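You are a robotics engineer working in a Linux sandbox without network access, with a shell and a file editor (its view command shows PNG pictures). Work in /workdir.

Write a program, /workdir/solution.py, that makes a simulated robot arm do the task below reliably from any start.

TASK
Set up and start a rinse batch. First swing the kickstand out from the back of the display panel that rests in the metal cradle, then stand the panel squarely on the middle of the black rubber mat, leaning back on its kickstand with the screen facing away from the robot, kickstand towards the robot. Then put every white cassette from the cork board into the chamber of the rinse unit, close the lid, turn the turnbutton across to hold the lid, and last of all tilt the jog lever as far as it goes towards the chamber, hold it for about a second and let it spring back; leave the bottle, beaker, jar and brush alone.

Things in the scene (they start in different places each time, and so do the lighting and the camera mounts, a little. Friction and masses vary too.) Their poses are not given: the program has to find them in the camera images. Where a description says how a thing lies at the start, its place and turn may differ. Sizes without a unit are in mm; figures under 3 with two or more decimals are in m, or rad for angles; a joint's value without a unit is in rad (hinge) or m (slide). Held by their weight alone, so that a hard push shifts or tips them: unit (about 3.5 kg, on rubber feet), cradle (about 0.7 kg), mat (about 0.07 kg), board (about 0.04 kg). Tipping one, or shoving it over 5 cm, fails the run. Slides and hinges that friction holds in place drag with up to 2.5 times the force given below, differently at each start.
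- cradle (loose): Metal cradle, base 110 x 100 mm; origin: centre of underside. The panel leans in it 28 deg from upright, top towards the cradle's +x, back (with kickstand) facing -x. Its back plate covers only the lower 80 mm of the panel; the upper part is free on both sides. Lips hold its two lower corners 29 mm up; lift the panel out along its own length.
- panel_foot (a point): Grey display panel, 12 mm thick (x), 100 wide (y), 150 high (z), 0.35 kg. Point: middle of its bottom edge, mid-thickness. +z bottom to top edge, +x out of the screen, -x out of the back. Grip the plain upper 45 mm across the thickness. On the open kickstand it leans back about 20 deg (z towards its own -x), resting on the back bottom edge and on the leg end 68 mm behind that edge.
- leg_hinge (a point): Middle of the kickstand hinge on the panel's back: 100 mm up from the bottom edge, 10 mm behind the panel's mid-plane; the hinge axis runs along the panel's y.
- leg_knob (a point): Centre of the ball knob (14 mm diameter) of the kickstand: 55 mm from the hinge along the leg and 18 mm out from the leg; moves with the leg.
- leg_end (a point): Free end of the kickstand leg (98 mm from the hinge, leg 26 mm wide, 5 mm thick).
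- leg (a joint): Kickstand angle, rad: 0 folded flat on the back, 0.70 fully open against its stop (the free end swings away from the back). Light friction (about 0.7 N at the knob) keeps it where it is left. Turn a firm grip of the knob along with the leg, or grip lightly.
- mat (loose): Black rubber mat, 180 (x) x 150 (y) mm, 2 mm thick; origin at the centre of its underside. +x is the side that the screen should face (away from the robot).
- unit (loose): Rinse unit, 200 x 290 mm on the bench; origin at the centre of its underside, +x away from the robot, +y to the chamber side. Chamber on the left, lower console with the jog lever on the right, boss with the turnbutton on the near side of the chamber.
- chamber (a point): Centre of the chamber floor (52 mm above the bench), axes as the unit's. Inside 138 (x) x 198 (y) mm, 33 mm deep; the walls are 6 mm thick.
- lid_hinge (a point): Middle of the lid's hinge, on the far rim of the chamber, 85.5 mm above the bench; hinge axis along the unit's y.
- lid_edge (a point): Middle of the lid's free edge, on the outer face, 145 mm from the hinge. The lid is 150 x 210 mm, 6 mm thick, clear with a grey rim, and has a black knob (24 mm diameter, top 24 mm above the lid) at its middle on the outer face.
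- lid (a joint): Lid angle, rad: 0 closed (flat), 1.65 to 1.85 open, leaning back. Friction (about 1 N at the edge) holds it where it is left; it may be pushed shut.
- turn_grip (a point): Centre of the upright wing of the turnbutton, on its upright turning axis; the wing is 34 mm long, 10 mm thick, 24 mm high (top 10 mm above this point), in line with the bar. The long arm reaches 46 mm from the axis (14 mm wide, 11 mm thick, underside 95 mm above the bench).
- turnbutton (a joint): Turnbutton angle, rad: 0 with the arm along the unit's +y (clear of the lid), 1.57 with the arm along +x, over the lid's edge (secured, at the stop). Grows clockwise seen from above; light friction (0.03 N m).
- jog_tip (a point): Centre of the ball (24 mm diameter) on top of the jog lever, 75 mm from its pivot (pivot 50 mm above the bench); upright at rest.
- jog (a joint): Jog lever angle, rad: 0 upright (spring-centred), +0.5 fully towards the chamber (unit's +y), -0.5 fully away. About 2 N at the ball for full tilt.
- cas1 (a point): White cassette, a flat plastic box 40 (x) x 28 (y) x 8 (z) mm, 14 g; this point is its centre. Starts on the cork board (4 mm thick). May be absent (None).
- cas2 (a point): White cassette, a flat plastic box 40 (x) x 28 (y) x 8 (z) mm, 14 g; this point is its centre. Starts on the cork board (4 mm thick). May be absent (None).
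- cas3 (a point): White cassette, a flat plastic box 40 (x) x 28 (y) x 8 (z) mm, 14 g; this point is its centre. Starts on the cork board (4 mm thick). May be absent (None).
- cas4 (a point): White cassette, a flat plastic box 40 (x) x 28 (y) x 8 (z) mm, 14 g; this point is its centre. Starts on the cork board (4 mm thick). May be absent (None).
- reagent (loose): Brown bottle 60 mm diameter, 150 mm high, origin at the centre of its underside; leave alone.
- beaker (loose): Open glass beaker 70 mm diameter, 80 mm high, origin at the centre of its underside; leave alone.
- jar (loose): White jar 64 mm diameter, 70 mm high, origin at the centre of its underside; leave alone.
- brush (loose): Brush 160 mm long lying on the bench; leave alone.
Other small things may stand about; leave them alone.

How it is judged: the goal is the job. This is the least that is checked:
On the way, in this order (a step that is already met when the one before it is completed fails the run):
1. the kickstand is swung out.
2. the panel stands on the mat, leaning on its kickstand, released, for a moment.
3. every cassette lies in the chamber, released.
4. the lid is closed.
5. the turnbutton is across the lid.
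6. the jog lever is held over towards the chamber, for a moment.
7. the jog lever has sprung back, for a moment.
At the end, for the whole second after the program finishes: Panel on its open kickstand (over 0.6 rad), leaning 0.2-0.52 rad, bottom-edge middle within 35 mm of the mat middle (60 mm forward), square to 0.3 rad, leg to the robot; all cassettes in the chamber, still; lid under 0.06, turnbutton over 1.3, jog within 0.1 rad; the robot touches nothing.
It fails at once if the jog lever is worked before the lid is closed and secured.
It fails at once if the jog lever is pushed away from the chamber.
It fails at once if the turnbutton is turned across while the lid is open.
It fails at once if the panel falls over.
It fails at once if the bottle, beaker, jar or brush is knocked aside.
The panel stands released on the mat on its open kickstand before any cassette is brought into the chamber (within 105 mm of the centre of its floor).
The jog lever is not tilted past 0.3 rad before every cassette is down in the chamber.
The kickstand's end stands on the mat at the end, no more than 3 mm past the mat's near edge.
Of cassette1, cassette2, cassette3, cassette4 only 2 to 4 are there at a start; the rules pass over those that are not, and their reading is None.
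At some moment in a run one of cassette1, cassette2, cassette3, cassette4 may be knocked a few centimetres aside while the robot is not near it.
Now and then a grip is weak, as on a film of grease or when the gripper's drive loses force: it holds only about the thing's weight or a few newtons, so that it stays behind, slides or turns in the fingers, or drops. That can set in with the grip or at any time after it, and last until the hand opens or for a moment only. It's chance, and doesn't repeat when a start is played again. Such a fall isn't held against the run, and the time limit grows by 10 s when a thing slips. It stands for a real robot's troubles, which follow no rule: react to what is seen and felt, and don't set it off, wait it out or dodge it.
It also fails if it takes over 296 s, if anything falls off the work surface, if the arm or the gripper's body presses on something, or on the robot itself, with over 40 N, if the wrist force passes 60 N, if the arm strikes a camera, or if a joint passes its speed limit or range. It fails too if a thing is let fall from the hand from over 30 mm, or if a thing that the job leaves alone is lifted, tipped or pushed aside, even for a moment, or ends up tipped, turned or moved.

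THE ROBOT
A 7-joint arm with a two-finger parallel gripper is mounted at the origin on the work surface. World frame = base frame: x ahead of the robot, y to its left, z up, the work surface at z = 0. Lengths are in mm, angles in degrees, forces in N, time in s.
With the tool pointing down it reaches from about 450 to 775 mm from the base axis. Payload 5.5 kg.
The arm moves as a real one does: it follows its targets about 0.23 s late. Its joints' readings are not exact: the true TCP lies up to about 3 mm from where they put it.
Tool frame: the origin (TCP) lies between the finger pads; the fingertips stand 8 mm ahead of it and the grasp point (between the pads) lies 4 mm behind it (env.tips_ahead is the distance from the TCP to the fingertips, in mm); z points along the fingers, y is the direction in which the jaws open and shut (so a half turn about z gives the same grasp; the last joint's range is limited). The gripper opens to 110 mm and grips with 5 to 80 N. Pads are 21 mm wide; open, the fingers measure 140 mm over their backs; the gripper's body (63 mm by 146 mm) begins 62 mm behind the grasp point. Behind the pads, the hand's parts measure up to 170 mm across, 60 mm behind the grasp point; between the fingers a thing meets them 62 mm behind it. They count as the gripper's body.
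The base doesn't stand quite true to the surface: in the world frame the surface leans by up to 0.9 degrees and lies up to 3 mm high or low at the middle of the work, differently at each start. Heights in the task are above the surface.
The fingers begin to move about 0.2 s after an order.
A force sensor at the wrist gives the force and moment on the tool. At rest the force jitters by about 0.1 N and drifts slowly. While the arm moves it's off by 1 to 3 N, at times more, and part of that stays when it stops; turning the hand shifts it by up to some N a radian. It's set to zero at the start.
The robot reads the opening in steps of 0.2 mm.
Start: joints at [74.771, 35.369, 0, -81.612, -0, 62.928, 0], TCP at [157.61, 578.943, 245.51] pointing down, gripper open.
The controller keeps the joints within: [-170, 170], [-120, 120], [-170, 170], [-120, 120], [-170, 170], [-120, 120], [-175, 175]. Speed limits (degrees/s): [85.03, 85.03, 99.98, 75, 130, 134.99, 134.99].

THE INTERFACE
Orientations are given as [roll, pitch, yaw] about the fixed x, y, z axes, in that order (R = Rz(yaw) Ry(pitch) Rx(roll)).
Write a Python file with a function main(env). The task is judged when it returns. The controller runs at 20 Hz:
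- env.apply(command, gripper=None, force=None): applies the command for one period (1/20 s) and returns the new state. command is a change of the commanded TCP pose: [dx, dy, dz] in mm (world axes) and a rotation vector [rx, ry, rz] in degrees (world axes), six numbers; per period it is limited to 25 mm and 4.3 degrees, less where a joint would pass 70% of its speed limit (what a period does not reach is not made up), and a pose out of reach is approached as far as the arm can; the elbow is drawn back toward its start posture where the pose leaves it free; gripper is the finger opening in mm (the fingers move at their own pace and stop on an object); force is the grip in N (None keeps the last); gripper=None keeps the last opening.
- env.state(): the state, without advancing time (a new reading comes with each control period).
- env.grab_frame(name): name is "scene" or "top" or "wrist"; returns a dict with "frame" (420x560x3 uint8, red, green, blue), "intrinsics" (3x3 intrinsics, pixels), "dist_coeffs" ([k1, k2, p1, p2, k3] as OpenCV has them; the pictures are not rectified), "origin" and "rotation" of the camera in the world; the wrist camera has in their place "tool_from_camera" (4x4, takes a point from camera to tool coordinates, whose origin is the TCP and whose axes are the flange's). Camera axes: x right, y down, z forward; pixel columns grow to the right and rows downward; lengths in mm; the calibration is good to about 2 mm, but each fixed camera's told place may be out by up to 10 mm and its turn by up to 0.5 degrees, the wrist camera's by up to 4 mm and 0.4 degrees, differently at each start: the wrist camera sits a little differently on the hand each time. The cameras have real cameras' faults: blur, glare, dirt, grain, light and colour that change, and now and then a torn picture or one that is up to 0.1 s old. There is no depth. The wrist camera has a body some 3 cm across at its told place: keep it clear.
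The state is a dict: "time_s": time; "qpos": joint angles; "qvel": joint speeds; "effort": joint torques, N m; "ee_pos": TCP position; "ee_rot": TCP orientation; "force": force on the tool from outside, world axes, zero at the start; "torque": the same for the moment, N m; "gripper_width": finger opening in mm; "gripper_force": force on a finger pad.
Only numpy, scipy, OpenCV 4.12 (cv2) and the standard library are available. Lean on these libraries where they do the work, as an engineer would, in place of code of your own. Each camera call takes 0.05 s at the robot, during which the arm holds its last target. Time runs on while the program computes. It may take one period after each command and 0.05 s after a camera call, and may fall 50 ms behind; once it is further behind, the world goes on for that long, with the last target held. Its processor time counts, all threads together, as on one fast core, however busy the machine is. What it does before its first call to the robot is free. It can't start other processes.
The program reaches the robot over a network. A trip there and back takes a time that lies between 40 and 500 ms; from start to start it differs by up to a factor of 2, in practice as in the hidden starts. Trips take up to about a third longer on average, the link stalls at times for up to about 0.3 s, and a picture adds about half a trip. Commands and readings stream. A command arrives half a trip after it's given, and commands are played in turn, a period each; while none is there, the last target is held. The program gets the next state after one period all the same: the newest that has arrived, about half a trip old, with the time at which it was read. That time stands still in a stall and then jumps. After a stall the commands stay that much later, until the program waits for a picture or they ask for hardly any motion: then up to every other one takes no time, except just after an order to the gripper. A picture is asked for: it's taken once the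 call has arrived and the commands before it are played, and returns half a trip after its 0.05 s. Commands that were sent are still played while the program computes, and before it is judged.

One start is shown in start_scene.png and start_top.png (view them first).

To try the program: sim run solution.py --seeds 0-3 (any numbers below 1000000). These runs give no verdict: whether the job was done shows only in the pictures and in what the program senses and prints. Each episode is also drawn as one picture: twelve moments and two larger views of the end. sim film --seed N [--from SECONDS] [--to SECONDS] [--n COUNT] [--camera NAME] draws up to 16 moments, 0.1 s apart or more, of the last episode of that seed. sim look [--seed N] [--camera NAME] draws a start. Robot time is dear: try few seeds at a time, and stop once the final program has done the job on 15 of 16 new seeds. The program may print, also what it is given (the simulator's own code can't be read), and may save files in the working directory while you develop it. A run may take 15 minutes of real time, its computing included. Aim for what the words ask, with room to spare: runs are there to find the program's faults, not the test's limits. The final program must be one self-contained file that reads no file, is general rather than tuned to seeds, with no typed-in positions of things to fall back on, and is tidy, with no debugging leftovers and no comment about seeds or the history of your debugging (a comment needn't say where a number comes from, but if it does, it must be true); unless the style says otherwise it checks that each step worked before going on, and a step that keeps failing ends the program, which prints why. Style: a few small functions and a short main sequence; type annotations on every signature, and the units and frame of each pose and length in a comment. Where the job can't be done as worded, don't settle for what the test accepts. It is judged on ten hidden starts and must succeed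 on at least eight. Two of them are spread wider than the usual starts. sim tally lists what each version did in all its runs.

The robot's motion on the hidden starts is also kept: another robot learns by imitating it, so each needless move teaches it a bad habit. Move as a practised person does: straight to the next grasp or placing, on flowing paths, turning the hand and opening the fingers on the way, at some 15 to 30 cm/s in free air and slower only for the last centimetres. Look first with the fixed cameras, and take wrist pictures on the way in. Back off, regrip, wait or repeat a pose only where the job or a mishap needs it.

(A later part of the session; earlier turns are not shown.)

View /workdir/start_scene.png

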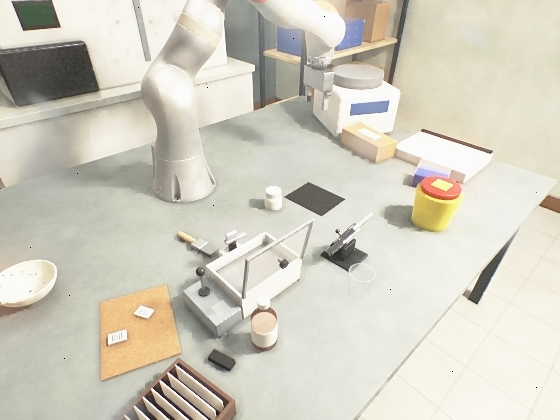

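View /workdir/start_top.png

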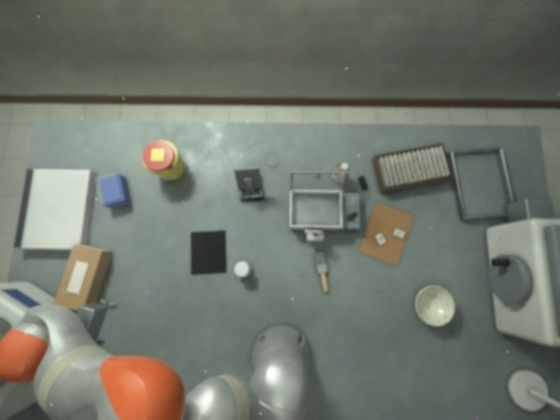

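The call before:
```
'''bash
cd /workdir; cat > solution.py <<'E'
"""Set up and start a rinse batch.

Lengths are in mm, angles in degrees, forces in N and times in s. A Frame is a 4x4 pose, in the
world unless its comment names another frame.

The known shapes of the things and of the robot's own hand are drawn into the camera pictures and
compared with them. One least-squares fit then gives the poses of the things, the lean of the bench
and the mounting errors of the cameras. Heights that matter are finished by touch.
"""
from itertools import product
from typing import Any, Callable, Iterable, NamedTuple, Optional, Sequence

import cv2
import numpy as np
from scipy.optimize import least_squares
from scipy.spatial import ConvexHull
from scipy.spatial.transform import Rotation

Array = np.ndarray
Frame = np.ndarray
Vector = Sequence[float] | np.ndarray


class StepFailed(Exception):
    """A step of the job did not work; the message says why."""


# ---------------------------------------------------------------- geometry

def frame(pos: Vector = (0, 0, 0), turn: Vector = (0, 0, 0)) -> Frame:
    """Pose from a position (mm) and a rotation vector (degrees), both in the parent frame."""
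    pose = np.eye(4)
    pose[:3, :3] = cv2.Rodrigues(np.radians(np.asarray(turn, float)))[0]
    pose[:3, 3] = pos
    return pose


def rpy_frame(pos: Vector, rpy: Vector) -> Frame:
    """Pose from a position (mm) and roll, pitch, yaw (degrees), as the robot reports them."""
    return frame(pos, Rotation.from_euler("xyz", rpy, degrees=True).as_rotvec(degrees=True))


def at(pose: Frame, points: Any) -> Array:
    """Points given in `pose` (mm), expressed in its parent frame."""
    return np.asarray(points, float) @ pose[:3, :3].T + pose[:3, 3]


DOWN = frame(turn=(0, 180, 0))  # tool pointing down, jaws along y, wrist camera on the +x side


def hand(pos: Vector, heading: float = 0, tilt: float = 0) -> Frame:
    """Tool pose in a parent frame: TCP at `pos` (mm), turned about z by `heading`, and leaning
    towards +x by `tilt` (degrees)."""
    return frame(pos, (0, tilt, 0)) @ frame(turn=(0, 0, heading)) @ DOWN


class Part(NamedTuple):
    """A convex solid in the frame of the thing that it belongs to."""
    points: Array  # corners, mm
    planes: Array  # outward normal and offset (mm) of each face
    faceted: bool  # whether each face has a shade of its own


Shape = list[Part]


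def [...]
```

    end = np.minimum(outline.max(0) + 4 + PATCH, np.array(view.image.shape[1::-1]) - search).astype(int)
    width, height = size = (end - corner) // PATCH * PATCH
    if size.min() <= 0:
        return None
    faces, nearness, first = render(view, [(p, t) for s, t in [(shape, pose), *hiding] for p in s], corner, size)
    own, count = first[len(shape)], first[-1]
    pixel = (np.arange(height * FINE) // FINE * width)[:, None] + np.arange(width * FINE) // FINE
    cover = np.bincount((pixel * count + faces).ravel(), minlength=height * width * count)
    cover = cover.reshape(height, width, count).astype("f4") / FINE ** 2
    share = patches(cover).mean(1)
    keep = (share[:, 1:own].sum(1) > 0.04) & (share.max(1) < 0.96) & (share[:, own:].sum(1) < 0.03)
    if not keep.any():
        return None
    (u0, v0), (u1, v1) = corner - search, corner + size + search
    image = cv2.GaussianBlur(channel(view.image[v0:v1, u0:u1]), (0, 0), 0.5)
    shift, weights, bloom, score = align(cv2.GaussianBlur(cover, (0, 0), BLUR[view.camera]), keep, image, search)
    nearness = patches(nearness[FINE // 2::FINE, FINE // 2::FINE])[keep]
    depth = np.maximum((nearness > 0).sum(1), 1) / np.maximum(nearness.sum(1), 1e-4)
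    centres = patches(np.mgrid[:width, :height].T)[keep].mean(1) + corner
    anchors = np.c_[centres, np.ones(len(centres))] @ np.linalg.inv(view.intrinsics).T * depth
    scale = (centres - centres.mean(0)) * (view.camera != "wrist")
    slack = (weights @ np.dstack([0.3 * bloom, 0.02 * scale])).reshape(-1, 2)
    return Match(at(np.linalg.inv(pose), anchors), centres + shift, weights, slack, score)


# ---------------------------------------------------------------- the estimate of the scene

# Expected errors. Cameras: shift (mm) and turn (degrees) in their own frames. Bench: height (mm)
# and lean about the world's x and y (degrees).
SPREAD = {"top": [4, 4, 4, 0.2, 0.2, 0.2], "scene": [4, 4, 4, 0.2, 0.2, 0.2],
          "wrist": [2, 2, 2, 0.2, 0.2, 0.2], "bench": [2, 0.4, 0.4]}
WORK_RADII = (380, 800)  # mm from the base axis, between which things are looked for


class World:
    """Camera errors, the bench and the things' places (x, y in mm, yaw in degrees, on the bench)."""

    def __init__(self) -> None:
        self.values = {name: np.zeros(len(spread)) for name, spread in SPREAD.items()}
        self.sightings: dict[tuple[int, str], tuple[View, str | Frame, Match]] = {}
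        self.touches: list[Array] = []  # mm, world: points known to lie on the bench

    def camera(self, view: View) -> Frame:
        """The world in the frame of the view's camera."""
        error = self.values[view.camera]
        return np.linalg.inv(view.told @ frame(error[:3], error[3:]))

    def bench(self) -> Frame:
        """The bench's surface; its height is counted at the middle of the arm's reach."""
        height, about_x, about_y = self.values["bench"]
        return frame((550, 0, height), (about_x, about_y, 0)) @ frame((-550, 0, 0))

    def place(self, spot: Vector, height: float = 0) -> Frame:
        """The pose of a place (x, y, yaw) at a height (mm) over the bench."""
        return self.bench() @ frame((spot[0], spot[1], height), (0, 0, spot[2]))

    def pose(self, name: str) -> Frame:
        """The pose of a thing."""
        return self.place(self.values[name])

    def see(self, view: View, name: str, search: int, hiding: Sequence[tuple[Shape, Frame]] = ()) -> float:
        """Match a thing in a view, within `search` px, and note the sighting; returns its score."""
        camera = self.camera(view)
        found = match(view, SHAPES[name], camera @ self.pose(name), [(s, camera @ t) for s, t in hiding],
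                      search, orange if name == "board" else grey)
        if found:
            self.sightings[id(view), name] = view, name, found
        return found.score if found else 0.0

    def see_hand(self, view: View, arm: Arm, search: int) -> None:
        """Match the resting hand in a view, which ties that camera to the robot."""
        shape = gripper_shape(arm.width()) + ([] if view.camera == "wrist" else FLANGE)
        found = match(view, shape, self.camera(view) @ arm.tool(), [], search)
        if found:
            self.sightings[id(view), "hand"] = view, arm.tool(), found

    def fit(self) -> None:
        """Adjust all values to the sightings and touches."""
        names = list(self.values)
        cuts = np.cumsum([len(self.values[n]) for n in names])[:-1]
        prior = np.concatenate([self.values[n] * (n not in SPREAD) for n in names])
        spread = np.concatenate([SPREAD.get(n, [50, 50, 20]) for n in names])
        terms = [(view, np.linalg.inv(view.told), thing, m, np.linalg.solve(m.slack.T @ m.slack + np.eye(2), m.slack.T))
                 for view, thing, m in self.sightings.values()]

        def residuals(vector: Array) -> Array:
            self.values = dict(zip(names, np.split(vector, cuts)))
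            poses = {n: self.pose(n) for n in names if n not in SPREAD}
            undo = {n: np.linalg.inv(frame(self.values[n][:3], self.values[n][3:])) for n in BLUR}
            errors = []
            for view, told, thing, found, absorb in terms:
                pose = undo[view.camera] @ told @ (poses[thing] if isinstance(thing, str) else thing)
                error = (found.weights @ (project(view, at(pose, found.points)) - found.pixels)[..., None]).ravel()
                errors.append(error - found.slack @ (absorb @ (2 * np.tanh(error / 2))))
            heights = at(np.linalg.inv(self.bench()), np.reshape(self.touches, (-1, 3)))[:, 2]
            return np.r_[np.arcsinh(np.concatenate(errors)), heights / 0.3, (vector - prior) / spread]

        start = np.concatenate([self.values[n] for n in names])
        residuals(least_squares(residuals, start, method="lm", x_scale=spread, ftol=2e-3).x)


def overhead(world: World, view: View, image: Array, plane: Frame, half: int, cell: float) -> Array:
    """One channel of a view resampled on the x-y plane of `plane`: columns along x and rows along
    y, `half` cells of `cell` mm either way from its origin."""
    corner = world.camera(view) @ plane @ frame((-half * cell, -half * cell, 0))
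    warp = view.intrinsics @ corner[:3, [0, 1, 3]] * [cell, cell, 1]
    return cv2.warpPerspective(image, warp, (2 * half + 1,) * 2, flags=cv2.INTER_LINEAR | cv2.WARP_INVERSE_MAP,
                               borderMode=cv2.BORDER_REPLICATE)


def outline_templates(half_size: Vector, bright: Vector, dark: Vector, yaws: Iterable[int], cell: float) -> dict[int, Array]:
    """For each yaw (degrees), a template of a rectangle with a bright and a dark band at those
    distances outside its outline (mm), on cells of `cell` mm."""
    half = int((np.hypot(*half_size) + max(*bright, *dark)) / cell)
    y, x = np.mgrid[-half:half + 1, -half:half + 1] * cell
    templates = {}
    for yaw in yaws:
        outside = (np.abs(at(frame(turn=(0, 0, -yaw)), np.dstack([x, y, 0 * x]))[..., :2]) - half_size).max(2)
        plus, minus = ((outside >= low) & (outside < high) for low, high in (bright, dark))
        templates[yaw] = cv2.GaussianBlur((plus / plus.sum() - minus / minus.sum()).astype("f4"), (0, 0), 0.8)
    return templates


def best_outline(image: Array, templates: dict[int, Array], centre: Vector, cell: float) -> tuple[Array, float]:
    """The place (x, y in mm, yaw in degrees) and score of the best template in an overhead image
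    around `centre` (mm, bench frame)."""
    scores = np.array([cv2.matchTemplate(image, template, cv2.TM_CCORR) for template in templates.values()])
    x, y = (c + cell * (np.arange(scores.shape[1]) - scores.shape[1] // 2) for c in centre[:2])
    radius = np.hypot(x, y[:, None])
    scores[:, (radius < WORK_RADII[0]) | (radius > WORK_RADII[1])] = -np.inf
    turn, row, column = np.unravel_index(scores.argmax(), scores.shape)
    return np.array([x[column], y[row], list(templates)[turn]]), float(scores.max())


def find_flat_things(world: World, top: View) -> None:
    """Rough places of the mat (dark), the board (orange) and the unit (a thin bright rim)."""
    brightness = log_grey(top.image)
    ridges = np.minimum(cv2.morphologyEx(brightness, cv2.MORPH_TOPHAT, np.ones((5, 5))), 0.2)
    tint = orange(top.image) / (grey(top.image) + 10)
    for name, image, height, half_size, bright, dark, yaws in (
            ("mat", brightness, 2, (90, 75), (4, 20), (-60, -4), range(-42, 43, 6)),
            ("board", tint, 4, (115, 85), (-30, -4), (4, 20), range(-90, 90, 8)),
            ("unit", ridges, 85, (72, 102), (-4, 4), (-30, -10), range(-30, 31, 3))):
        flat = overhead(world, top, image, world.place((800, 0, 0), height), 190, 4)
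        world.values[name], _ = best_outline(flat, outline_templates(half_size, bright, dark, yaws, 4), (800, 0), 4)


def edge_maps(view: View) -> Array:
    """How clearly an edge runs near each pixel, for twelve directions."""
    smooth = cv2.GaussianBlur(log_grey(view.image), (0, 0), 1)
    right, down = cv2.Sobel(smooth, -1, 1, 0) / 8, cv2.Sobel(smooth, -1, 0, 1) / 8
    maps = []
    for angle in np.arange(12, dtype="f4") * np.pi / 12:
        cos, sin = np.cos(angle), np.sin(angle)
        edge = np.maximum(np.abs(down * cos - right * sin) - 2 * np.abs(right * cos + down * sin), 0)
        maps.append(cv2.blur(cv2.dilate(edge / (edge + 0.04), np.ones((3, 3))), (3, 3)))
    return np.array(maps)


def best_cradle(world: World, views: list[tuple[View, Array]], spots: Array, yaws: Array) -> Array:
    """Of those spots (mm, bench frame) and yaws (degrees), the place at which the outlines of the
    cradle's base and of the panel lie best on the views' edge maps."""
    base = np.array([(-55, -50, 4), (55, -50, 4), (55, 50, 4), (-55, 50, 4), (-55, -50, 4)])
    panel = at(SEAT, [(0, -50, 20), (0, -50, 150), (0, 50, 150), (0, 50, 20)])
    samples = np.array([np.linspace(a, b, 11)[1::2] for line in (base, panel) for a, b in zip(line, line[1:])])
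    scores = np.zeros((len(yaws), len(spots)))
    for view, maps in views:
        lens = view.intrinsics @ (world.camera(view) @ world.bench())[:3]
        origins = at(lens, spots).astype("f4").T[:, None, None]
        for i, yaw in enumerate(yaws):
            u, v, w = origins + np.moveaxis(at(frame(turn=(0, 0, yaw)), samples) @ lens[:, :3].T, 2, 0).astype("f4")[..., None]
            u, v = u / w + 0.5, v / w + 0.5
            way = np.rint(np.arctan2(v[:, -1:] - v[:, :1], u[:, -1:] - u[:, :1]) * 12 / np.pi).astype(int) % 12
            index = (way * maps.shape[1] + v.astype(int)) * maps.shape[2] + u.astype(int)
            scores[i] += maps.take(index, mode="clip").mean((0, 1))
    turn, spot = np.unravel_index(scores.argmax(), scores.shape)
    return np.r_[spots[spot, :2], yaws[turn]]


def find_cradle(world: World, views: Iterable[View]) -> None:
    """Rough place of the cradle: a coarse search of the free bench, then a fine one."""
    edges = [(view, edge_maps(view)) for view in views]
    spots = np.mgrid[200:800:10, -650:700:10, 0:1].reshape(3, -1).T  # mm, bench frame
    radius = np.linalg.norm(spots, axis=1)
    free = (radius > WORK_RADII[0]) & (radius < WORK_RADII[1])
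    for name, room in (("unit", 160), ("mat", 110), ("board", 130)):
        free &= np.linalg.norm(spots[:, :2] - world.values[name][:2], axis=1) > room
    x, y, yaw = best_cradle(world, edges, spots[free], np.arange(-60, 81, 10))
    spots = np.mgrid[-10:11:2, -10:11:2, 0:1].reshape(3, -1).T + (x, y, 0)
    world.values["cradle"] = best_cradle(world, edges, spots, yaw + np.arange(-10, 11, 2))


def see_things(world: World, views: Iterable[View], names: Sequence[str], search: int) -> dict[str, float]:
    """Match those things in the fixed views and refit; returns each thing's total score."""
    scores = dict.fromkeys(names, 0.0)
    for view, name in product(views, names):
        hiding = [(SHAPES["unit"] + OPEN_LID, world.pose("unit"))] if name in ("mat", "cradle") else []
        if name == "mat" and "cradle" in world.values:
            hiding.append((SHAPES["cradle"], world.pose("cradle")))
        scores[name] += world.see(view, name, search, hiding)
    world.fit()
    return scores


def lit(view: View) -> bool:
    """Whether a picture is bright enough to measure in."""
    return bool(np.median(view.image) > 12)


def survey(arm: Arm, world: World) -> dict[str, View]:
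    """Find everything from the start pose; returns the fixed cameras' views."""
    views = {camera: take_view(arm, camera, 3) for camera in ("top", "scene")}
    wrist = take_view(arm, "wrist")
    find_flat_things(world, views["top"])
    for search in (7, 2):
        for view in [views["scene"]] + [wrist] * lit(wrist):
            world.see_hand(view, arm, search)
        see_things(world, views.values(), ["mat", "board", "unit"], search)
    find_cradle(world, views.values())
    see_things(world, views.values(), ["cradle"], 1)
    for view in [views["scene"]] + [wrist] * lit(wrist):
        world.see_hand(view, arm, 0)
    for name, score in see_things(world, views.values(), list(SHAPES), 0).items():
        if score < 20:
            raise StepFailed(f"the {name} was not found in the pictures")
    return views


def look_closer(arm: Arm, world: World, name: str) -> None:
    """With the hand near a thing, refine the estimate from the scene and wrist cameras."""
    arm.settle()
    scene, wrist = take_view(arm, "scene"), take_view(arm, "wrist")
    for search in (9, 1, 0):
        world.see_hand(scene, arm, min(search, 5))
        if lit(wrist):
            world.see(wrist, name, search, [(gripper_shape(arm.width()), arm.tool())])
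        world.fit()


def room_for_hand(world: World, pose: Frame, opening: float) -> float:
    """The gap (mm) between the hand, at that tool pose and opening, and the unit with its lid open."""
    spheres = hand_spheres(opening)
    centres = at(np.linalg.inv(world.pose("unit")) @ pose, spheres[:, :3])
    return float((distance(centres, SHAPES["unit"] + OPEN_LID) - spheres[:, 3]).min())


# ---------------------------------------------------------------- the kickstand and the panel

def centre_grip(arm: Arm, size: float, force: float) -> Array:
    """Pinch a thing `size` mm wide. If one finger meets it first, move over until both hold it.
    Returns that move (mm, world)."""
    before, across = arm.state["force"], arm.tool()[:3, 1]
    arm.pinch(size, force)
    gap, push = arm.width() - size, (arm.state["force"] - before) @ across
    if gap < 1.5 or abs(push) < 1.5:
        return np.zeros(3)
    shift = across * np.sign(push) * gap / 2
    arm.move(frame(shift) @ arm.tool(), SLOW)
    arm.wait(0.6, lambda: arm.width() < size + 1)
    return shift


def knob_grip(cradle: Frame, angle: float, tilt: float, back: float = 0) -> Frame:
    """Tool pose for the knob with the leg at `angle` and the hand at `tilt` (degrees), `back` mm
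    out from the leg. The knob sits a little forward in the pads, so that they clear the leg."""
    outward = at(frame(turn=(0, 28 + angle, 0)), (-back, 0, 0))
    return cradle @ hand(at(SEAT, on_leg(angle)) + outward, 0, tilt) @ frame((2.5, 0, 0))


def open_kickstand(arm: Arm, world: World) -> Frame:
    """Swing the kickstand out to its stop; returns the cradle's pose as last felt."""
    cradle = world.pose("cradle")
    tilt = next((t for t in (-15, -10, -5, 0, 5) if all(
        reachable(knob_grip(cradle, a, t, back)) for a in (LEG_FOLDED, LEG_OPEN) for back in (0, 35))), 10)
    hover = frame((0, 0, 35)) @ knob_grip(cradle, LEG_FOLDED, tilt, 35)
    arm.via(frame((0, 0, 95)) @ hover, blend=70, opening=44)
    arm.move(hover)
    look_closer(arm, world, "cradle")
    cradle, angle, deeper = world.pose("cradle"), LEG_FOLDED, 0.0
    for _ in range(4):
        arm.via(knob_grip(cradle, angle, tilt, 16), NEAR, opening=44)
        if arm.move(knob_grip(cradle, angle, tilt, -deeper), 30, until=arm.pushed(5)):
            arm.recoil()
            deeper -= 5
            continue
        cradle = frame(centre_grip(arm, 14, 6)) @ cradle
        if not arm.holds(14):
            deeper += 4 if arm.width() < 14 else -5
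            arm.release(44)
            continue
        angles = np.linspace(angle, LEG_OPEN + 1.5, 7)
        swing = [knob_grip(cradle, a, tilt) @ np.linalg.inv(knob_grip(cradle, angle, tilt))
                 @ knob_grip(cradle, angle, tilt, -deeper) for a in angles]
        for pose in swing[1:-1]:
            arm.via(pose, SLOW)
        arm.move(swing[-1], 25, until=lambda: not arm.holds(14))
        arm.settle()
        held = arm.holds(14)
        arm.release(44)
        if held:
            return cradle
        lost_at = angles[np.argmin([np.linalg.norm(pose[:3, 3] - arm.state["ee_pos"]) for pose in swing])]
        angle = max(angle, lost_at - 14)
    raise StepFailed("the kickstand could not be swung out by its knob")


class PanelPlan(NamedTuple):
    """How to hold the panel and where to stand it."""
    grip: Frame  # tool pose, panel frame
    size: float  # mm between the fingers
    opening: float  # mm, before and after
    stand: Frame  # the panel's pose when it is let go


def plan_panel(world: World, seat: Frame) -> PanelPlan:
    """The plainest grip that the arm reaches both at the cradle (`seat`: the panel's pose) and at
    the mat: across the thickness, rolled sideways if need be, or else across the width."""
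    grips = [(abs(roll), frame((0, 0, 118), (roll, 0, 0)) @ hand((0, 0, 0), 90), 12, 56) for roll in range(-30, 31, 10)]
    grips += [(100 + abs(tilt) / 2, hand((0, 0, 118), 0, tilt), 100, 110) for tilt in range(-30, 11, 2)]
    stands = [(4 * (18 - lean) + ahead - 16,
               world.pose("mat") @ frame((ahead, 0, 2), (0, -lean, 0)) @ frame((6, 0, 0)))
              for lean in (18, 14, 10, 7) for ahead in (16, 28)]  # back edge `ahead` mm past the middle

    def usable(panel: Frame, grip: Frame, opening: float) -> bool:
        poses = [panel @ frame((0, 0, lift)) @ grip for lift in (0, 36)]
        return all(map(reachable, poses)) and all(room_for_hand(world, pose, opening) > 12 for pose in poses)

    for (_, grip, size, opening), (_, stand) in sorted(product(grips, stands), key=lambda pair: pair[0][0] + pair[1][0]):
        if reachable(stand @ grip) and usable(seat, grip, opening) and usable(stand, grip, opening):
            return PanelPlan(grip, size, opening, stand)
    raise StepFailed("no grip on the panel is within reach at both the cradle and the mat")


def lift_panel(arm: Arm, seat: Frame, plan: PanelPlan) -> bool:
    """Take the panel out of the cradle and carry it to just over the mat; False if it stays behind."""
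    grasp = seat @ plan.grip
    if plan.size == 100:
        arm.via(seat @ frame((-40, 0, 0)) @ plan.grip, NEAR, opening=plan.opening)
    else:
        if arm.state["ee_pos"][2] < at(seat, (0, 0, 150))[2]:
            arm.via(frame((0, 0, 55)) @ arm.tool(), blend=30)
        arm.via(seat @ frame((0, 0, 68)) @ plan.grip, blend=20, opening=plan.opening)
        arm.via(seat @ frame((0, 0, 25)) @ plan.grip, NEAR)
    if arm.move(grasp, 70, until=arm.pushed(9)):
        arm.recoil()
        raise StepFailed("the fingers ran into the panel")
    seat = frame(centre_grip(arm, plan.size, 8)) @ seat
    if arm.holds(plan.size):
        arm.grip = 60
        arm.wait(0.2)
        out = seat @ frame((0, 0, 62)) @ plan.grip
        arm.via(seat @ frame((0, 0, 36)) @ plan.grip, 70)
        arm.via(out, NEAR, blend=12)
        arm.via(frame((0, 0, 62)) @ out, 200, blend=30)
        arm.via(frame((0, 0, 125)) @ plan.stand @ plan.grip, 240)
        if not arm.move(plan.stand @ frame((0, 0, 30)) @ plan.grip, 160, until=lambda: not arm.holds(plan.size)):
            return True
        if np.linalg.norm((arm.state["ee_pos"] - out[:3, 3])[:2]) > 30:
            raise StepFailed("the panel slipped out of the fingers on the way to the mat")
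    arm.release(plan.opening)
    return False


def stand_panel(arm: Arm, world: World, cradle: Frame) -> None:
    """Move the panel from the cradle to the mat and let it go there."""
    plan = plan_panel(world, cradle @ SEAT)
    if not any(lift_panel(arm, cradle @ SEAT, plan) for _ in range(3)):
        raise StepFailed("the panel kept slipping out of the fingers in the cradle")
    arm.grip = 9  # the panel now slides in the fingers rather than press hard on the mat
    landed = arm.pushed(6)
    arm.via(plan.stand @ frame((0, 0, 8)) @ plan.grip, 35)
    if not arm.move(plan.stand @ frame((0, 0, -12)) @ plan.grip, 14, until=landed) and not arm.wait(0.4, landed):
        raise StepFailed("the panel did not meet the mat")
    arm.recoil()
    if not arm.holds(plan.size):
        raise StepFailed("the panel was lost while it was set down")
    arm.release(min(plan.opening + 10, 110))
    arm.via(plan.stand @ frame((0, 0, 80)) @ plan.grip, 150, blend=25)


# ---------------------------------------------------------------- the cassettes

CASSETTE = np.array([20.0, 14, 4])  # mm, half sizes
CASSETTE_TEMPLATES = outline_templates(CASSETTE[:2], (-5, 0), (0, 5), range(0, 180, 4), 1.25)
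CARRY_Z = 170.0  # mm over the bench: TCP height that clears the jog lever and the turnbutton


class Cassette(NamedTuple):
    """Where a cassette lies."""
    spot: Array  # x, y (mm) and yaw (degrees), bench frame
    support: float  # mm over the bench
    score: float  # its contrast


def log_blue(view: View) -> Array:
    """The channel in which white stands out most from cork, on a scale of contrasts."""
    return np.log(view.image[..., 2] + 15)


def bare_board(world: World, view: View) -> Array:
    """The view's blue channel as it would be without the cassettes."""
    corners = np.array(list(product((-1, 1), (-1, 1), [1]))) * (BOARD_SIZE - (3, 3, 0))
    outline = cv2.convexHull(project(view, at(world.camera(view) @ world.pose("board"), corners)).round().astype("i4"))
    image = log_blue(view)
    inside = cv2.fillConvexPoly(np.zeros(image.shape, "u1"), outline, 1) > 0
    image[inside] = np.median(image[inside])
    return image


def blob_scores(image: Array) -> Array:
    """How much each cell (2 mm) of an overhead image looks like the middle of a cassette along x.
    One side may be bright too, as where two cassettes touch."""
    def means(size: tuple[int, int], offsets: Iterable[tuple[int, int]]) -> list[Array]:
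        blurred = cv2.blur(image, size)
        return [np.roll(blurred, offset, (1, 0)) for offset in offsets]

    quarters = means((9, 7), product((-5, 5), (-3, 3)))
    a, b = means((3, 13), [(-13, 0), (13, 0)])
    c, d = means((19, 3), [(0, -10), (0, 10)])
    second = np.max([np.minimum(np.maximum(a, b), np.maximum(c, d)), np.minimum(a, b), np.minimum(c, d)], axis=0)
    scores = (np.min(quarters, axis=0) + np.mean(quarters, axis=0)) / 2 - 0.7 * second - 0.3 * (a + b + c + d) / 4
    return np.pad(scores[14:-14, 14:-14], 14)


def find_cassettes(world: World, view: View, change: Array, centre: Vector, radius: float, support: float) -> list[Cassette]:
    """Cassettes, clearest first, on a surface `support` mm over the bench within `radius` mm of
    `centre` (bench frame). `change` is what the view shows over the bare scene."""
    half, height, peaks = int(radius / 2) + 14, support + CASSETTE[2], []
    for yaw in range(0, 180, 15):
        scores = blob_scores(overhead(world, view, change, world.place((*centre[:2], yaw), height), half, 2))
        for row, column in np.argwhere((scores > 0.08) & (scores == cv2.dilate(scores, np.ones((7, 7))))):
            x, y, _ = at(frame((*centre[:2], 0), (0, 0, yaw)), (2 * (column - half), 2 * (row - half), 0))
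            peaks.append((float(scores[row, column]), x, y))
    found: list[Cassette] = []
    for score, x, y in sorted(peaks, reverse=True)[:100]:
        if len(found) < 8 and all(np.hypot(*(other.spot[:2] - (x, y))) > 24 for other in found):
            close_up = overhead(world, view, change, world.place((x, y, 0), height), 30, 1.25)
            found.append(Cassette(best_outline(close_up, CASSETTE_TEMPLATES, (x, y), 1.25)[0], support, score))
    return found


def over_board(world: World, points: Array, margin: float = 0) -> Array:
    """Which of the points (mm, world) lie over the board, grown by `margin` mm."""
    return (np.abs(at(np.linalg.inv(world.pose("board")), points)[..., :2]) < BOARD_SIZE[:2] + margin).all(-1)


def cassettes_on_board(world: World, view: View, bare: Array, least: float) -> list[Cassette]:
    """The cassettes on the board with a contrast over `least`."""
    found = find_cassettes(world, view, log_blue(view) - bare, world.values["board"], 145, BOARD_SIZE[2])
    return [c for c in found if c.score > least and over_board(world, world.place(c.spot)[:3, 3])]


def find_stray(arm: Arm, world: World, bare: dict[str, Array]) -> list[Cassette]:
    """With the arm drawn aside, look for a cassette on the bench around the board or on the console."""
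    unit = world.pose("unit")
    arm.move(unit @ hand((-60, 120, 250), 90))
    arm.settle()
    for camera, least in (("top", 0.08), ("scene", 0.15)):
        view = take_view(arm, camera, 3)
        change, found = log_blue(view) - bare[camera], []
        for support, centre, radius in ((0, world.values["board"], 260), (CONSOLE_Z, at(unit, JOG_PIVOT), 120)):
            for cassette in find_cassettes(world, view, change, centre, radius, support):
                x, y, _ = at(np.linalg.inv(unit), world.place(cassette.spot)[:3, 3])
                on_console = abs(x) < 75 and -183 < y < -105
                if cassette.score > least and y < -105 and on_console == (support > 0):
                    found.append(cassette)
        if found:
            return [max(found, key=lambda c: c.score)]
    return []


class Pick(NamedTuple):
    """A way to take a cassette."""
    grasp: Frame  # tool pose with the fingertips just over the surface
    size: float  # mm between the fingers
    cassette: Cassette
    support: float  # mm over the bench: the surface under the fingertips


TIP_GAP = 2.5  # mm between the fingertips and the surface
JAW_GAP = 13.0  # mm by which the fingers open wider than the cassette


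def plan_pick(world: World, targets: list[Cassette], others: list[Cassette]) -> Pick:
    """The grasp that leaves the fingers most room, by preference across a cassette's short side
    and on the cassette nearest to the unit."""
    options = []
    for cassette, turn in product(targets, (0, 90, 180, 270)):
        size = 2 * CASSETTE[1 if turn % 180 == 0 else 0]
        jaws = world.place(cassette.spot) @ hand((0, 0, 0), turn)
        reach = (size + JAW_GAP) / 2 + np.array([0, FINGER / 2, FINGER])
        tips = at(jaws, list(product((-10.5, 0, 10.5), np.r_[-reach, reach], [0])))
        support = max(cassette.support, BOARD_SIZE[2] * over_board(world, tips, 2).any())
        grasp = jaws @ frame((0, 0, -(support + TIP_GAP + TIPS)))
        gaps = [room_for_hand(world, frame((0, 0, 8)) @ grasp, size + JAW_GAP) - 3]
        for other in others:
            if np.linalg.norm(other.spot[:2] - cassette.spot[:2]) > 20:
                local = at(np.linalg.inv(world.place(other.spot)), tips)
                gaps.append((np.abs(local[:, :2]) - CASSETTE[:2]).max(1).min())
        heading = to_coords(grasp)[5]
        wrist_turn = heading - np.degrees(np.arctan2(grasp[1, 3], grasp[0, 3]))
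        if abs(wrist_turn) < 155 and reachable(grasp):
            astray = (over_board(world, tips) != (cassette.support == BOARD_SIZE[2])).mean()
            cost = (-10 * min(*gaps, 6) + size + 20 * astray + abs(heading - 90) / 20
                    + np.linalg.norm(cassette.spot[:2] - world.values["unit"][:2]) / 50)
            options.append((cost, min(gaps), Pick(grasp, size, cassette, support)))
    options = [option for option in options if option[1] > 0]
    if not options:
        raise StepFailed("there is no room for the fingers beside the remaining cassette")
    return min(options, key=lambda option: option[0])[2]


def hover_over(arm: Arm, pick: Pick) -> None:
    """Come down to a few centimetres over the grasp, with the fingers set for it."""
    if arm.legs or arm.coords[2] > pick.grasp[2, 3] + 80:
        arm.via(frame((0, 0, CARRY_Z - pick.grasp[2, 3])) @ pick.grasp, blend=80, opening=pick.size + JAW_GAP)
    arm.move(frame((0, 0, 45)) @ pick.grasp, opening=pick.size + JAW_GAP)


def take_cassette(arm: Arm, world: World, pick: Pick, feel: bool) -> bool:
    """Go down and close on the cassette; with `feel`, find the surface's height by touch first."""
    arm.via(frame((0, 0, 22)) @ pick.grasp, NEAR, blend=10, opening=pick.size + JAW_GAP)
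    if arm.move(frame((0, 0, 3.5 * feel)) @ pick.grasp, SLOW, until=arm.pushed(8)):
        arm.recoil()
        return False
    if feel:
        contact = arm.touch((0, 0, -1), 14)
        if contact is None:
            raise StepFailed("the surface under the cassette was not where it was seen")
        arm.move(frame(contact + (0, 0, TIP_GAP) - pick.grasp[:3, 3]) @ pick.grasp, SLOW)
        world.touches.append(contact - (0, 0, TIPS + pick.support))
    arm.pinch(pick.size, 20)
    if feel:
        world.fit()
    return 25 < arm.width() < 43


def deliver(arm: Arm, world: World, slot: float) -> bool:
    """Carry the cassette to `slot` (mm along the unit's y) in the chamber and let it go. False if
    it is lost before it is over the chamber."""
    unit, size = world.pose("unit"), arm.width()
    drop = unit @ hand((-15, slot, FLOOR_Z + 3 + TIP_GAP + TIPS), 90)
    arm.via(frame((0, 0, CARRY_Z - arm.coords[2])) @ arm.tool(), blend=60)
    arm.via(unit @ hand((-25, slot, CARRY_Z), 90), blend=55)
    arm.via(frame((0, 0, 20)) @ drop, 180)
    blocked = arm.pushed(9)
    if arm.move(drop, SLOW, until=lambda: arm.width() < size - 8 or blocked()) and blocked():
        arm.recoil()
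    x, y, _ = at(np.linalg.inv(unit), arm.state["ee_pos"])
    arm.release(size + 10)
    arm.via(frame((0, 0, max(CARRY_Z - arm.coords[2], 1))) @ arm.tool(), blend=45)
    return abs(x) < 60 and abs(y) < 85


def load_cassettes(arm: Arm, world: World, start: dict[str, View]) -> None:
    """Put every cassette from the board into the chamber."""
    bare = {camera: bare_board(world, view) for camera, view in start.items()}
    seen = cassettes_on_board(world, start["scene"], bare["scene"], 0.08)
    least = max((c.score for c in seen), default=0) / 2
    slots = list(np.linspace(66, -66, min(sum(c.score > least for c in seen), 4)))
    if not slots:
        raise StepFailed("no cassette was found on the board")

    def look() -> list[Cassette]:
        return cassettes_on_board(world, take_view(arm, "scene"), bare["scene"], least)[:len(slots)]

    lying, misses = look(), 0
    x, y, _ = at(np.linalg.inv(world.pose("unit")), arm.state["ee_pos"])
    arm.via(world.pose("unit") @ hand((min(x, -50), min(y, 260), 215), 90), blend=120)
    while slots:
        stray = not lying
        lying = lying or find_stray(arm, world, bare)
        if not lying:
            raise StepFailed("a cassette has gone missing")
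        pick = plan_pick(world, lying, lying)
        hover_over(arm, pick)
        if not world.touches:
            look_closer(arm, world, "board")
        if not stray:
            lying = look()
            near = [c for c in lying if np.linalg.norm(c.spot[:2] - pick.cassette.spot[:2]) < 15]
            pick = plan_pick(world, near, lying) if near else None
        if pick and take_cassette(arm, world, pick, stray or not world.touches):
            if deliver(arm, world, slots[0]):
                slots.pop(0)
                lying = look() if slots else []
                continue
        elif pick:
            arm.release(pick.size + JAW_GAP)
            arm.via(frame((0, 0, CARRY_Z - arm.coords[2])) @ arm.tool())
        misses += 1
        if misses > 6:
            raise StepFailed("the cassettes keep being missed or dropped")
        arm.move(world.pose("unit") @ hand((-30, -60, CARRY_Z), 90))
        lying = look()


# ---------------------------------------------------------------- the lid, turnbutton and jog lever

def close_lid(arm: Arm, world: World) -> None:
    """Reach behind the lid with the fingers shut, sweep it down and press it onto the rim."""
    unit, side = world.pose("unit"), 45  # mm along the unit's y: beside the lid's knob

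    def pusher(edge: Vector, tilt: float) -> Frame:
        """Tool pose with the fingertips' near edge at `edge` (mm, unit frame)."""
        return unit @ frame(edge, (0, tilt, 0)) @ hand((FINGER, 0, TIPS), 90)

    arm.via(unit @ hand((-10, side / 2, 262), 90), blend=60, opening=0)
    arm.via(pusher((142, side, 262), -12), blend=28)
    arm.via(pusher((142, side, 200), -12), 170, blend=20)
    for angle in (88, 72, 56, 40, 24, 10):
        arm.via(pusher(on_lid(angle, (-115, side, 6)), min(0, (40 - angle) / 4)), 170)
    shut = pusher(on_lid(0, (-115, side, 6)), 0)
    if arm.move(frame((0, 0, 4)) @ shut, SLOW, until=arm.pushed(14)):
        arm.recoil()
        raise StepFailed("something is in the way of the lid")
    contact = arm.touch((0, 0, -1), 10)
    if contact is None:
        raise StepFailed("the lid was not felt to close")
    arm.via(frame((0, 0, 55)) @ shut, 200, blend=25)


def secure_lid(arm: Arm, world: World) -> None:
    """Turn the turnbutton across. It is there when its wing lies flat between the pads."""
    unit = world.pose("unit")
    for heading in (83, 45, 45):  # degrees, unit frame: the wing at rest, or left anywhere on its way
        arm.via(unit @ hand(WING + (0, 0, 42), heading), 200, blend=15, opening=42)
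        if arm.move(unit @ hand(WING + (0, 0, 3), heading), 70, until=arm.pushed(9)):
            arm.recoil()
            raise StepFailed("the fingers ran into the turnbutton")
        arm.pinch(10, 12)
        arm.move(unit @ hand(WING + (0, 0, 3), -2))
        arm.settle()
        secured = 8 < arm.width() < 13
        arm.release(42)
        arm.via(unit @ hand(WING + (0, 0, 48), -2), 200, blend=20)
        if secured:
            return
    raise StepFailed("the turnbutton would not turn across the lid")


def jog(arm: Arm, world: World) -> None:
    """Push the jog lever to its stop with the back of a finger, hold it, and let it come back."""
    unit = world.pose("unit")

    def pusher(angle: float, back: float, up: float = 0) -> Frame:
        """Tool pose `back` mm short of the ball at that lever angle (degrees), raised by `up` mm."""
        x, y, _ = jog_tip(angle)
        return unit @ hand((x, y - 12 - FINGER - back, 118 + up))

    arm.via(pusher(0, 14, 48), blend=20, opening=0)
    arm.via(pusher(0, 14), 150, blend=10)
    if arm.move(pusher(JOG_FULL, 4), 60, until=arm.pushed(9)):
        arm.recoil()
    if arm.touch(unit[:3, 1], 12) is None:
        raise StepFailed("the jog lever's stop was not felt")
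    arm.wait(1.0)
    arm.via(pusher(0, 14), 70, blend=8)
    arm.move(pusher(0, 25, 90))
    arm.settle()
    view = take_view(arm, "scene")
    upright, tilted = (match(view, [ball(jog_tip(a), 12)], world.camera(view) @ unit, [], 2) for a in (0, JOG_FULL))
    if upright.score < tilted.score:
        raise StepFailed("the jog lever did not spring back")


def main(env: Any) -> None:
    """Do the job, or print why it could not be done."""
    cv2.setNumThreads(0)
    arm, world = Arm(env), World()
    try:
        start_views = survey(arm, world)
        cradle = open_kickstand(arm, world)
        stand_panel(arm, world, cradle)
        load_cassettes(arm, world, start_views)
        close_lid(arm, world)
        secure_lid(arm, world)
        jog(arm, world)
        print("The rinse batch is started.")
    except StepFailed as failure:
        print(f"Stopped: {failure}.")
E
cat > wrap.py <<'E'

import pickle as _pk, functools as _ft
_main=main; _L=dict(steps=[],pics=[],marks=[])
np.set_printoptions(precision=1,suppress=True,linewidth=200)
class _Env:
    def __init__(s,e): s.e=e; s.t=0
    def state(s): return s.e.state()
    def apply(s,c,g=None,f=None):
        st=s.e.apply(c,g,f); s.t=st['time_s']; _L['steps'].append((np.array(c),g,f,st)); return st
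    def grab_frame(s,n):
        f=s.e.grab_frame(n); _L['pics'].append((n,f,s.e.state())); return f
def _wrap(name,show):
    fn=globals()[name]
    def w(*a,**k):
        t=_E.t; r=fn(*a,**k); _L['marks'].append((name,t,_E.t)); print('%s %.1f-%.1f'%(name,t,_E.t),show(a,r)); return r
    globals()[name]=w
_w=lambda a,r:{k:v.round(1).tolist() for k,v in a[1].values.items() if k in('bench','cradle','unit','mat')}
_n=lambda a,r:r if isinstance(r,(bool,np.bool_)) else ''
for _k,_s in dict(survey=_w,look_closer=_w,open_kickstand=_n,centre_grip=lambda a,r:(r,a[0].width()),plan_panel=lambda a,r:(r.size,to_coords(a[1]@r.grip),to_coords(r.stand@r.grip)),lift_panel=_n,stand_panel=_n,
   take_cassette=lambda a,r:(r,a[2].cassette.spot,round(a[2].cassette.score,2),a[2].size,round(a[0].width(),1),(a[0].coords[:3]-a[2].grasp[:3,3])[2].round(1)),deliver=_n,find_stray=lambda a,r:r,close_lid=_w,secure_lid=_n,jog=_n).items(): _wrap(_k,_s)
_touch=Arm.touch
def _t(s,d,depth):
    p=s.coords[:3].copy();t=_E.t; r=_touch(s,d,depth); print('  touch %.1f-%.1f'%(t,_E.t),None if r is None else round((r-p)@np.array(d),1)); return r
Arm.touch=_t
def main(env):
    global _E
    _E=_Env(env)
    try: _main(_E)
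    finally:
        tag='%d'%(_L['pics'][0][1]['origin'][0]*1000); print('TAG',tag,'wrist',_L['pics'][6][1]['frame'].mean().round()); _pk.dump(_L,open(f'd/t{tag}.pkl','wb'))
E
cat > go.sh <<'E'
cat solution.py wrap.py > dev.py; sim run dev.py --seeds $1 > o.txt; grep -v '^  printed' o.txt | cut -c1-260
python3 - <<'P'
import re,os
for b in re.split(r'(?m)^(?=seed \d+: )',open('o.txt').read()):
    m=re.search(r'TAG (\d+)',b)
    if m and os.path.exists(f'd/t{m[1]}.pkl'): os.rename(f'd/t{m[1]}.pkl','d/r%s.pkl'%re.match(r'seed (\d+)',b)[1])
P
E
cat > off.py <<'E'
from solution import *
import pickle,time,sys
np.set_printoptions(precision=1,suppress=True,linewidth=200)
class Env:
    def __init__(s,d): s.d=d; s.k={}
    def state(s): return s.d['state']
    def grab_frame(s,n):
        fs=[s.d[n]['frame']]+[f for k,f in s.d.get('more',[]) if k==n]; i=s.k.get(n,0); s.k[n]=i+1
        return dict(s.d[n],frame=fs[i%len(fs)])
if __name__=='__main__':
  cv2.setNumThreads(0)
  for s in range(32):
    a=Arm(Env(pickle.load(open(f'd/s{s}.pkl','rb')))); w=World(); t=time.time(); V=survey(a,w); t=time.time()-t
    sc=see_things(w,V.values(),list(SHAPES),0)
    t1=time.time();cs=cassettes_on_board(w,V['scene'],bare_board(w,V['scene']),.08); t1=time.time()-t1
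    try: p=plan_panel(w,w.pose('cradle')@SEAT); p=(p.size,to_coords(p.grip)[3:5],to_coords(np.linalg.inv(w.pose('mat'))@p.stand@DOWN)[[0,4]])
    except StepFailed as e: p=e
    print(s,'%.1f %.2f'%(t,t1),w.values['cradle'],w.values['mat'],[round(v) for v in sc.values()],[round(c.score,2) for c in cs],*np.atleast_1d(np.array(p,object)))
E
OMP_NUM_THREADS=1 python3 off.py
```

```text
0 1.3 0.10 [516.9 352.1  22.3] [522.6 493.5  -3.4] [91, 141, 215, 59] [0.64, 0.61, 0.56, 0.52] 12 [ 0. -0.] [ 21.7 -18. ]
1 1.2 0.07 [519.4 251.8  28.9] [492.7 460.3   9.2] [109, 135, 187, 39] [0.52, 0.51] 12 [ 0. -0.] [ 21.7 -18. ]
2 1.3 0.08 [557.2 173.1 -24.6] [341.4 266.9   0.4] [130, 143, 254, 66] [0.57, 0.56, 0.52] 12 [-20.  -0.] [ 21.7 -18. ]
3 1.3 0.07 [687.  128.2   1.3] [505.2 287.5   9.1] [112, 154, 218, 108] [0.66, 0.61] 100 [  0. -14.] [ 21.7 -18. ]
4 1.2 0.07 [507.6 209.2  21.8] [493.7 390.9   8. ] [91, 154, 199, 51] [0.53, 0.49, 0.09] 12 [ 0. -0.] [ 21.7 -18. ]
5 1.1 0.10 [474.3 288.1 -13.9] [665.9 205.1   2.2] [122, 159, 246, 75] [0.56, 0.54, 0.53, 0.49] 12 [ 0. -0.] [ 21.7 -18. ]
6 1.2 0.11 [461.7 305.5  -1.3] [654.6 275.1  16.7] [112, 141, 190, 80] [0.58, 0.56, 0.46, 0.11, 0.1] 12 [ 0. -0.] [ 21.7 -18. ]
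7 1.1 0.10 [557.6 283.5  42.3] [323.6 304.3   3.7] [141, 151, 211, 80] [0.58, 0.58, 0.57, 0.54] 12 [-20.  -0.] [ 21.7 -18. ]
8 1.3 0.11 [392.9 310.5  24.2] [592.8 266.8   3. ] [156, 136, 202, 61] [0.35, 0.32, 0.29, 0.29] 12 [ 0. -0.] [ 21.7 -18. ]
9 1.4 0.06 [400.9 275.3  -2.6] [624.3 276.5  -1.5] [119, 161, 227, 82] [0.54, 0.49] 12 [ 0. -0.] [ 21.7 -18. ]
10 1.2 0.10 [661.8 211.4  13.4] [453.  303.    4.7] [101, 168, 192, 81] [0.55, 0.54, 0.53, 0.51] 100 [  0. -14.] [ 21.8 -14. ]
11 1.1 0.06 [372.8 382.1 -13.8] [501.2 167.3   9. ] [81, 158, 202, 101] [0.62, 0.52] 12 [ 0. -0.] [ 21.7 -18. ]
12 1.1 0.08 [552.9 346.5  28. ] [344.4 284.7   9.6] [117, 144, 217, 88] [0.38, 0.37, 0.33] no grip on the panel is within reach at both the cradle and the mat
13 1.3 0.07 [676.3 170.1 -17. ] [465.1 484.6  15.8] [138, 138, 233, 107] [0.56, 0.55] 12 [20. -0.] [ 21.7 -18. ]
14 1.2 0.11 [526.  475.8   4.3] [600.6 307.3  -1.2] [109, 142, 208, 95] [0.52, 0.49, 0.48, 0.46] 12 [20. -0.] [ 21.7 -18. ]
15 1.3 0.07 [413.5 473.   12.2] [514.5 224.6  16.4] [114, 151, 228, 83] [0.55, 0.55] 12 [ 0. -0.] [ 21.7 -18. ]
16 1.3 0.09 [670.1 147.9  -7.6] [486.4 317.7  13. ] [130, 151, 221, 85] [0.48, 0.35, 0.31] 100 [  0. -10.] [ 21.7 -18. ]
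17 1.1 0.09 [412.4 300.1  -3.9] [643.9 273.4  11. ] [115, 143, 221, 76] [0.36, 0.35, 0.31] 12 [ 0. -0.] [ 21.7 -18. ]
18 0.9 0.13 [466.6 367.3  21. ] [480.9 220.9  13.8] [57, 141, 231, 69] [0.76, 0.67, 0.64, 0.61, 0.08, 0.08] 12 [-10.  -0.] [ 21.7 -18. ]
19 0.9 0.07 [450.9 481.4   4.4] [505.3 222.2   7.6] [64, 154, 196, 96] [0.55, 0.52, 0.5] 12 [ 0. -0.] [ 21.7 -18. ]
20 1.0 0.06 [463.7 321.1   7.2] [648.4 274.9   3. ] [106, 150, 202, 64] [0.63, 0.61] 12 [ 0. -0.] [ 21.7 -18. ]
21 1.1 0.07 [399.1 416.4  18.3] [629.3 186.3  12.5] [120, 156, 216, 114] [0.39, 0.37] 12 [ 0. -0.] [ 21.7 -18. ]
22 1.1 0.10 [420.5 372.1   2.4] [633.4 288.1  -1.9] [115, 152, 206, 81] [0.57, 0.53, 0.53, 0.51] 12 [ 0. -0.] [ 21.7 -18. ]
23 1.2 0.08 [528.1 293.2   9.7] [389.8 423.2   4.6] [115, 132, 206, 66] [0.56, 0.53, 0.51] 12 [ 0. -0.] [ 21.7 -18. ]
24 1.3 0.11 [537.1 318.2  -6.1] [347.6 376.3   6.6] [104, 150, 208, 72] [0.54, 0.5, 0.49, 0.45] 12 [ 0. -0.] [ 21.7 -18. ]
25 1.3 0.10 [506.1 301.4  36.6] [365.6 413.8  17.8] [104, 157, 218, 87] [0.51, 0.48, 0.47, 0.47] 12 [ 0. -0.] [ 21.7 -18. ]
26 1.2 0.08 [452.6 402.4  -2. ] [600.9 111.2   4.8] [111, 154, 219, 94] [0.53, 0.48, 0.42] 12 [ 0. -0.] [ 21.7 -18. ]
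27 1.2 0.07 [630.1 228.1 -14.1] [489.9 471.9   1.5] [114, 149, 182, 101] [0.22, 0.21, 0.2] 100 [ 0. -4.] [ 21.7 -18. ]
28 1.1 0.10 [645.2 219.7  35.3] [502.6 404.2  16. ] [99, 155, 222, 104] [0.57, 0.55, 0.55, 0.52] 12 [-30.  -0.] [ 21.7 -18. ]
29 1.2 0.06 [462.  167.   19.5] [404.2 422.3  11.2] [113, 151, 213, 67] [0.45, 0.44] 12 [ 0. -0.] [ 21.7 -18. ]
30 1.1 0.05 [507.6 304.5  -5.2] [547.8 149.   12.4] [76, 148, 227, 77] [0.53, 0.5] 12 [ 0. -0.] [ 21.7 -18. ]
31 0.8 0.06 [535.9 277.1  31.8] [341.9 392.4  19.5] [114, 159, 229, 57] [0.42, 0.41, 0.31] 12 [ 0. -0.] [ 21.7 -18. ]
```

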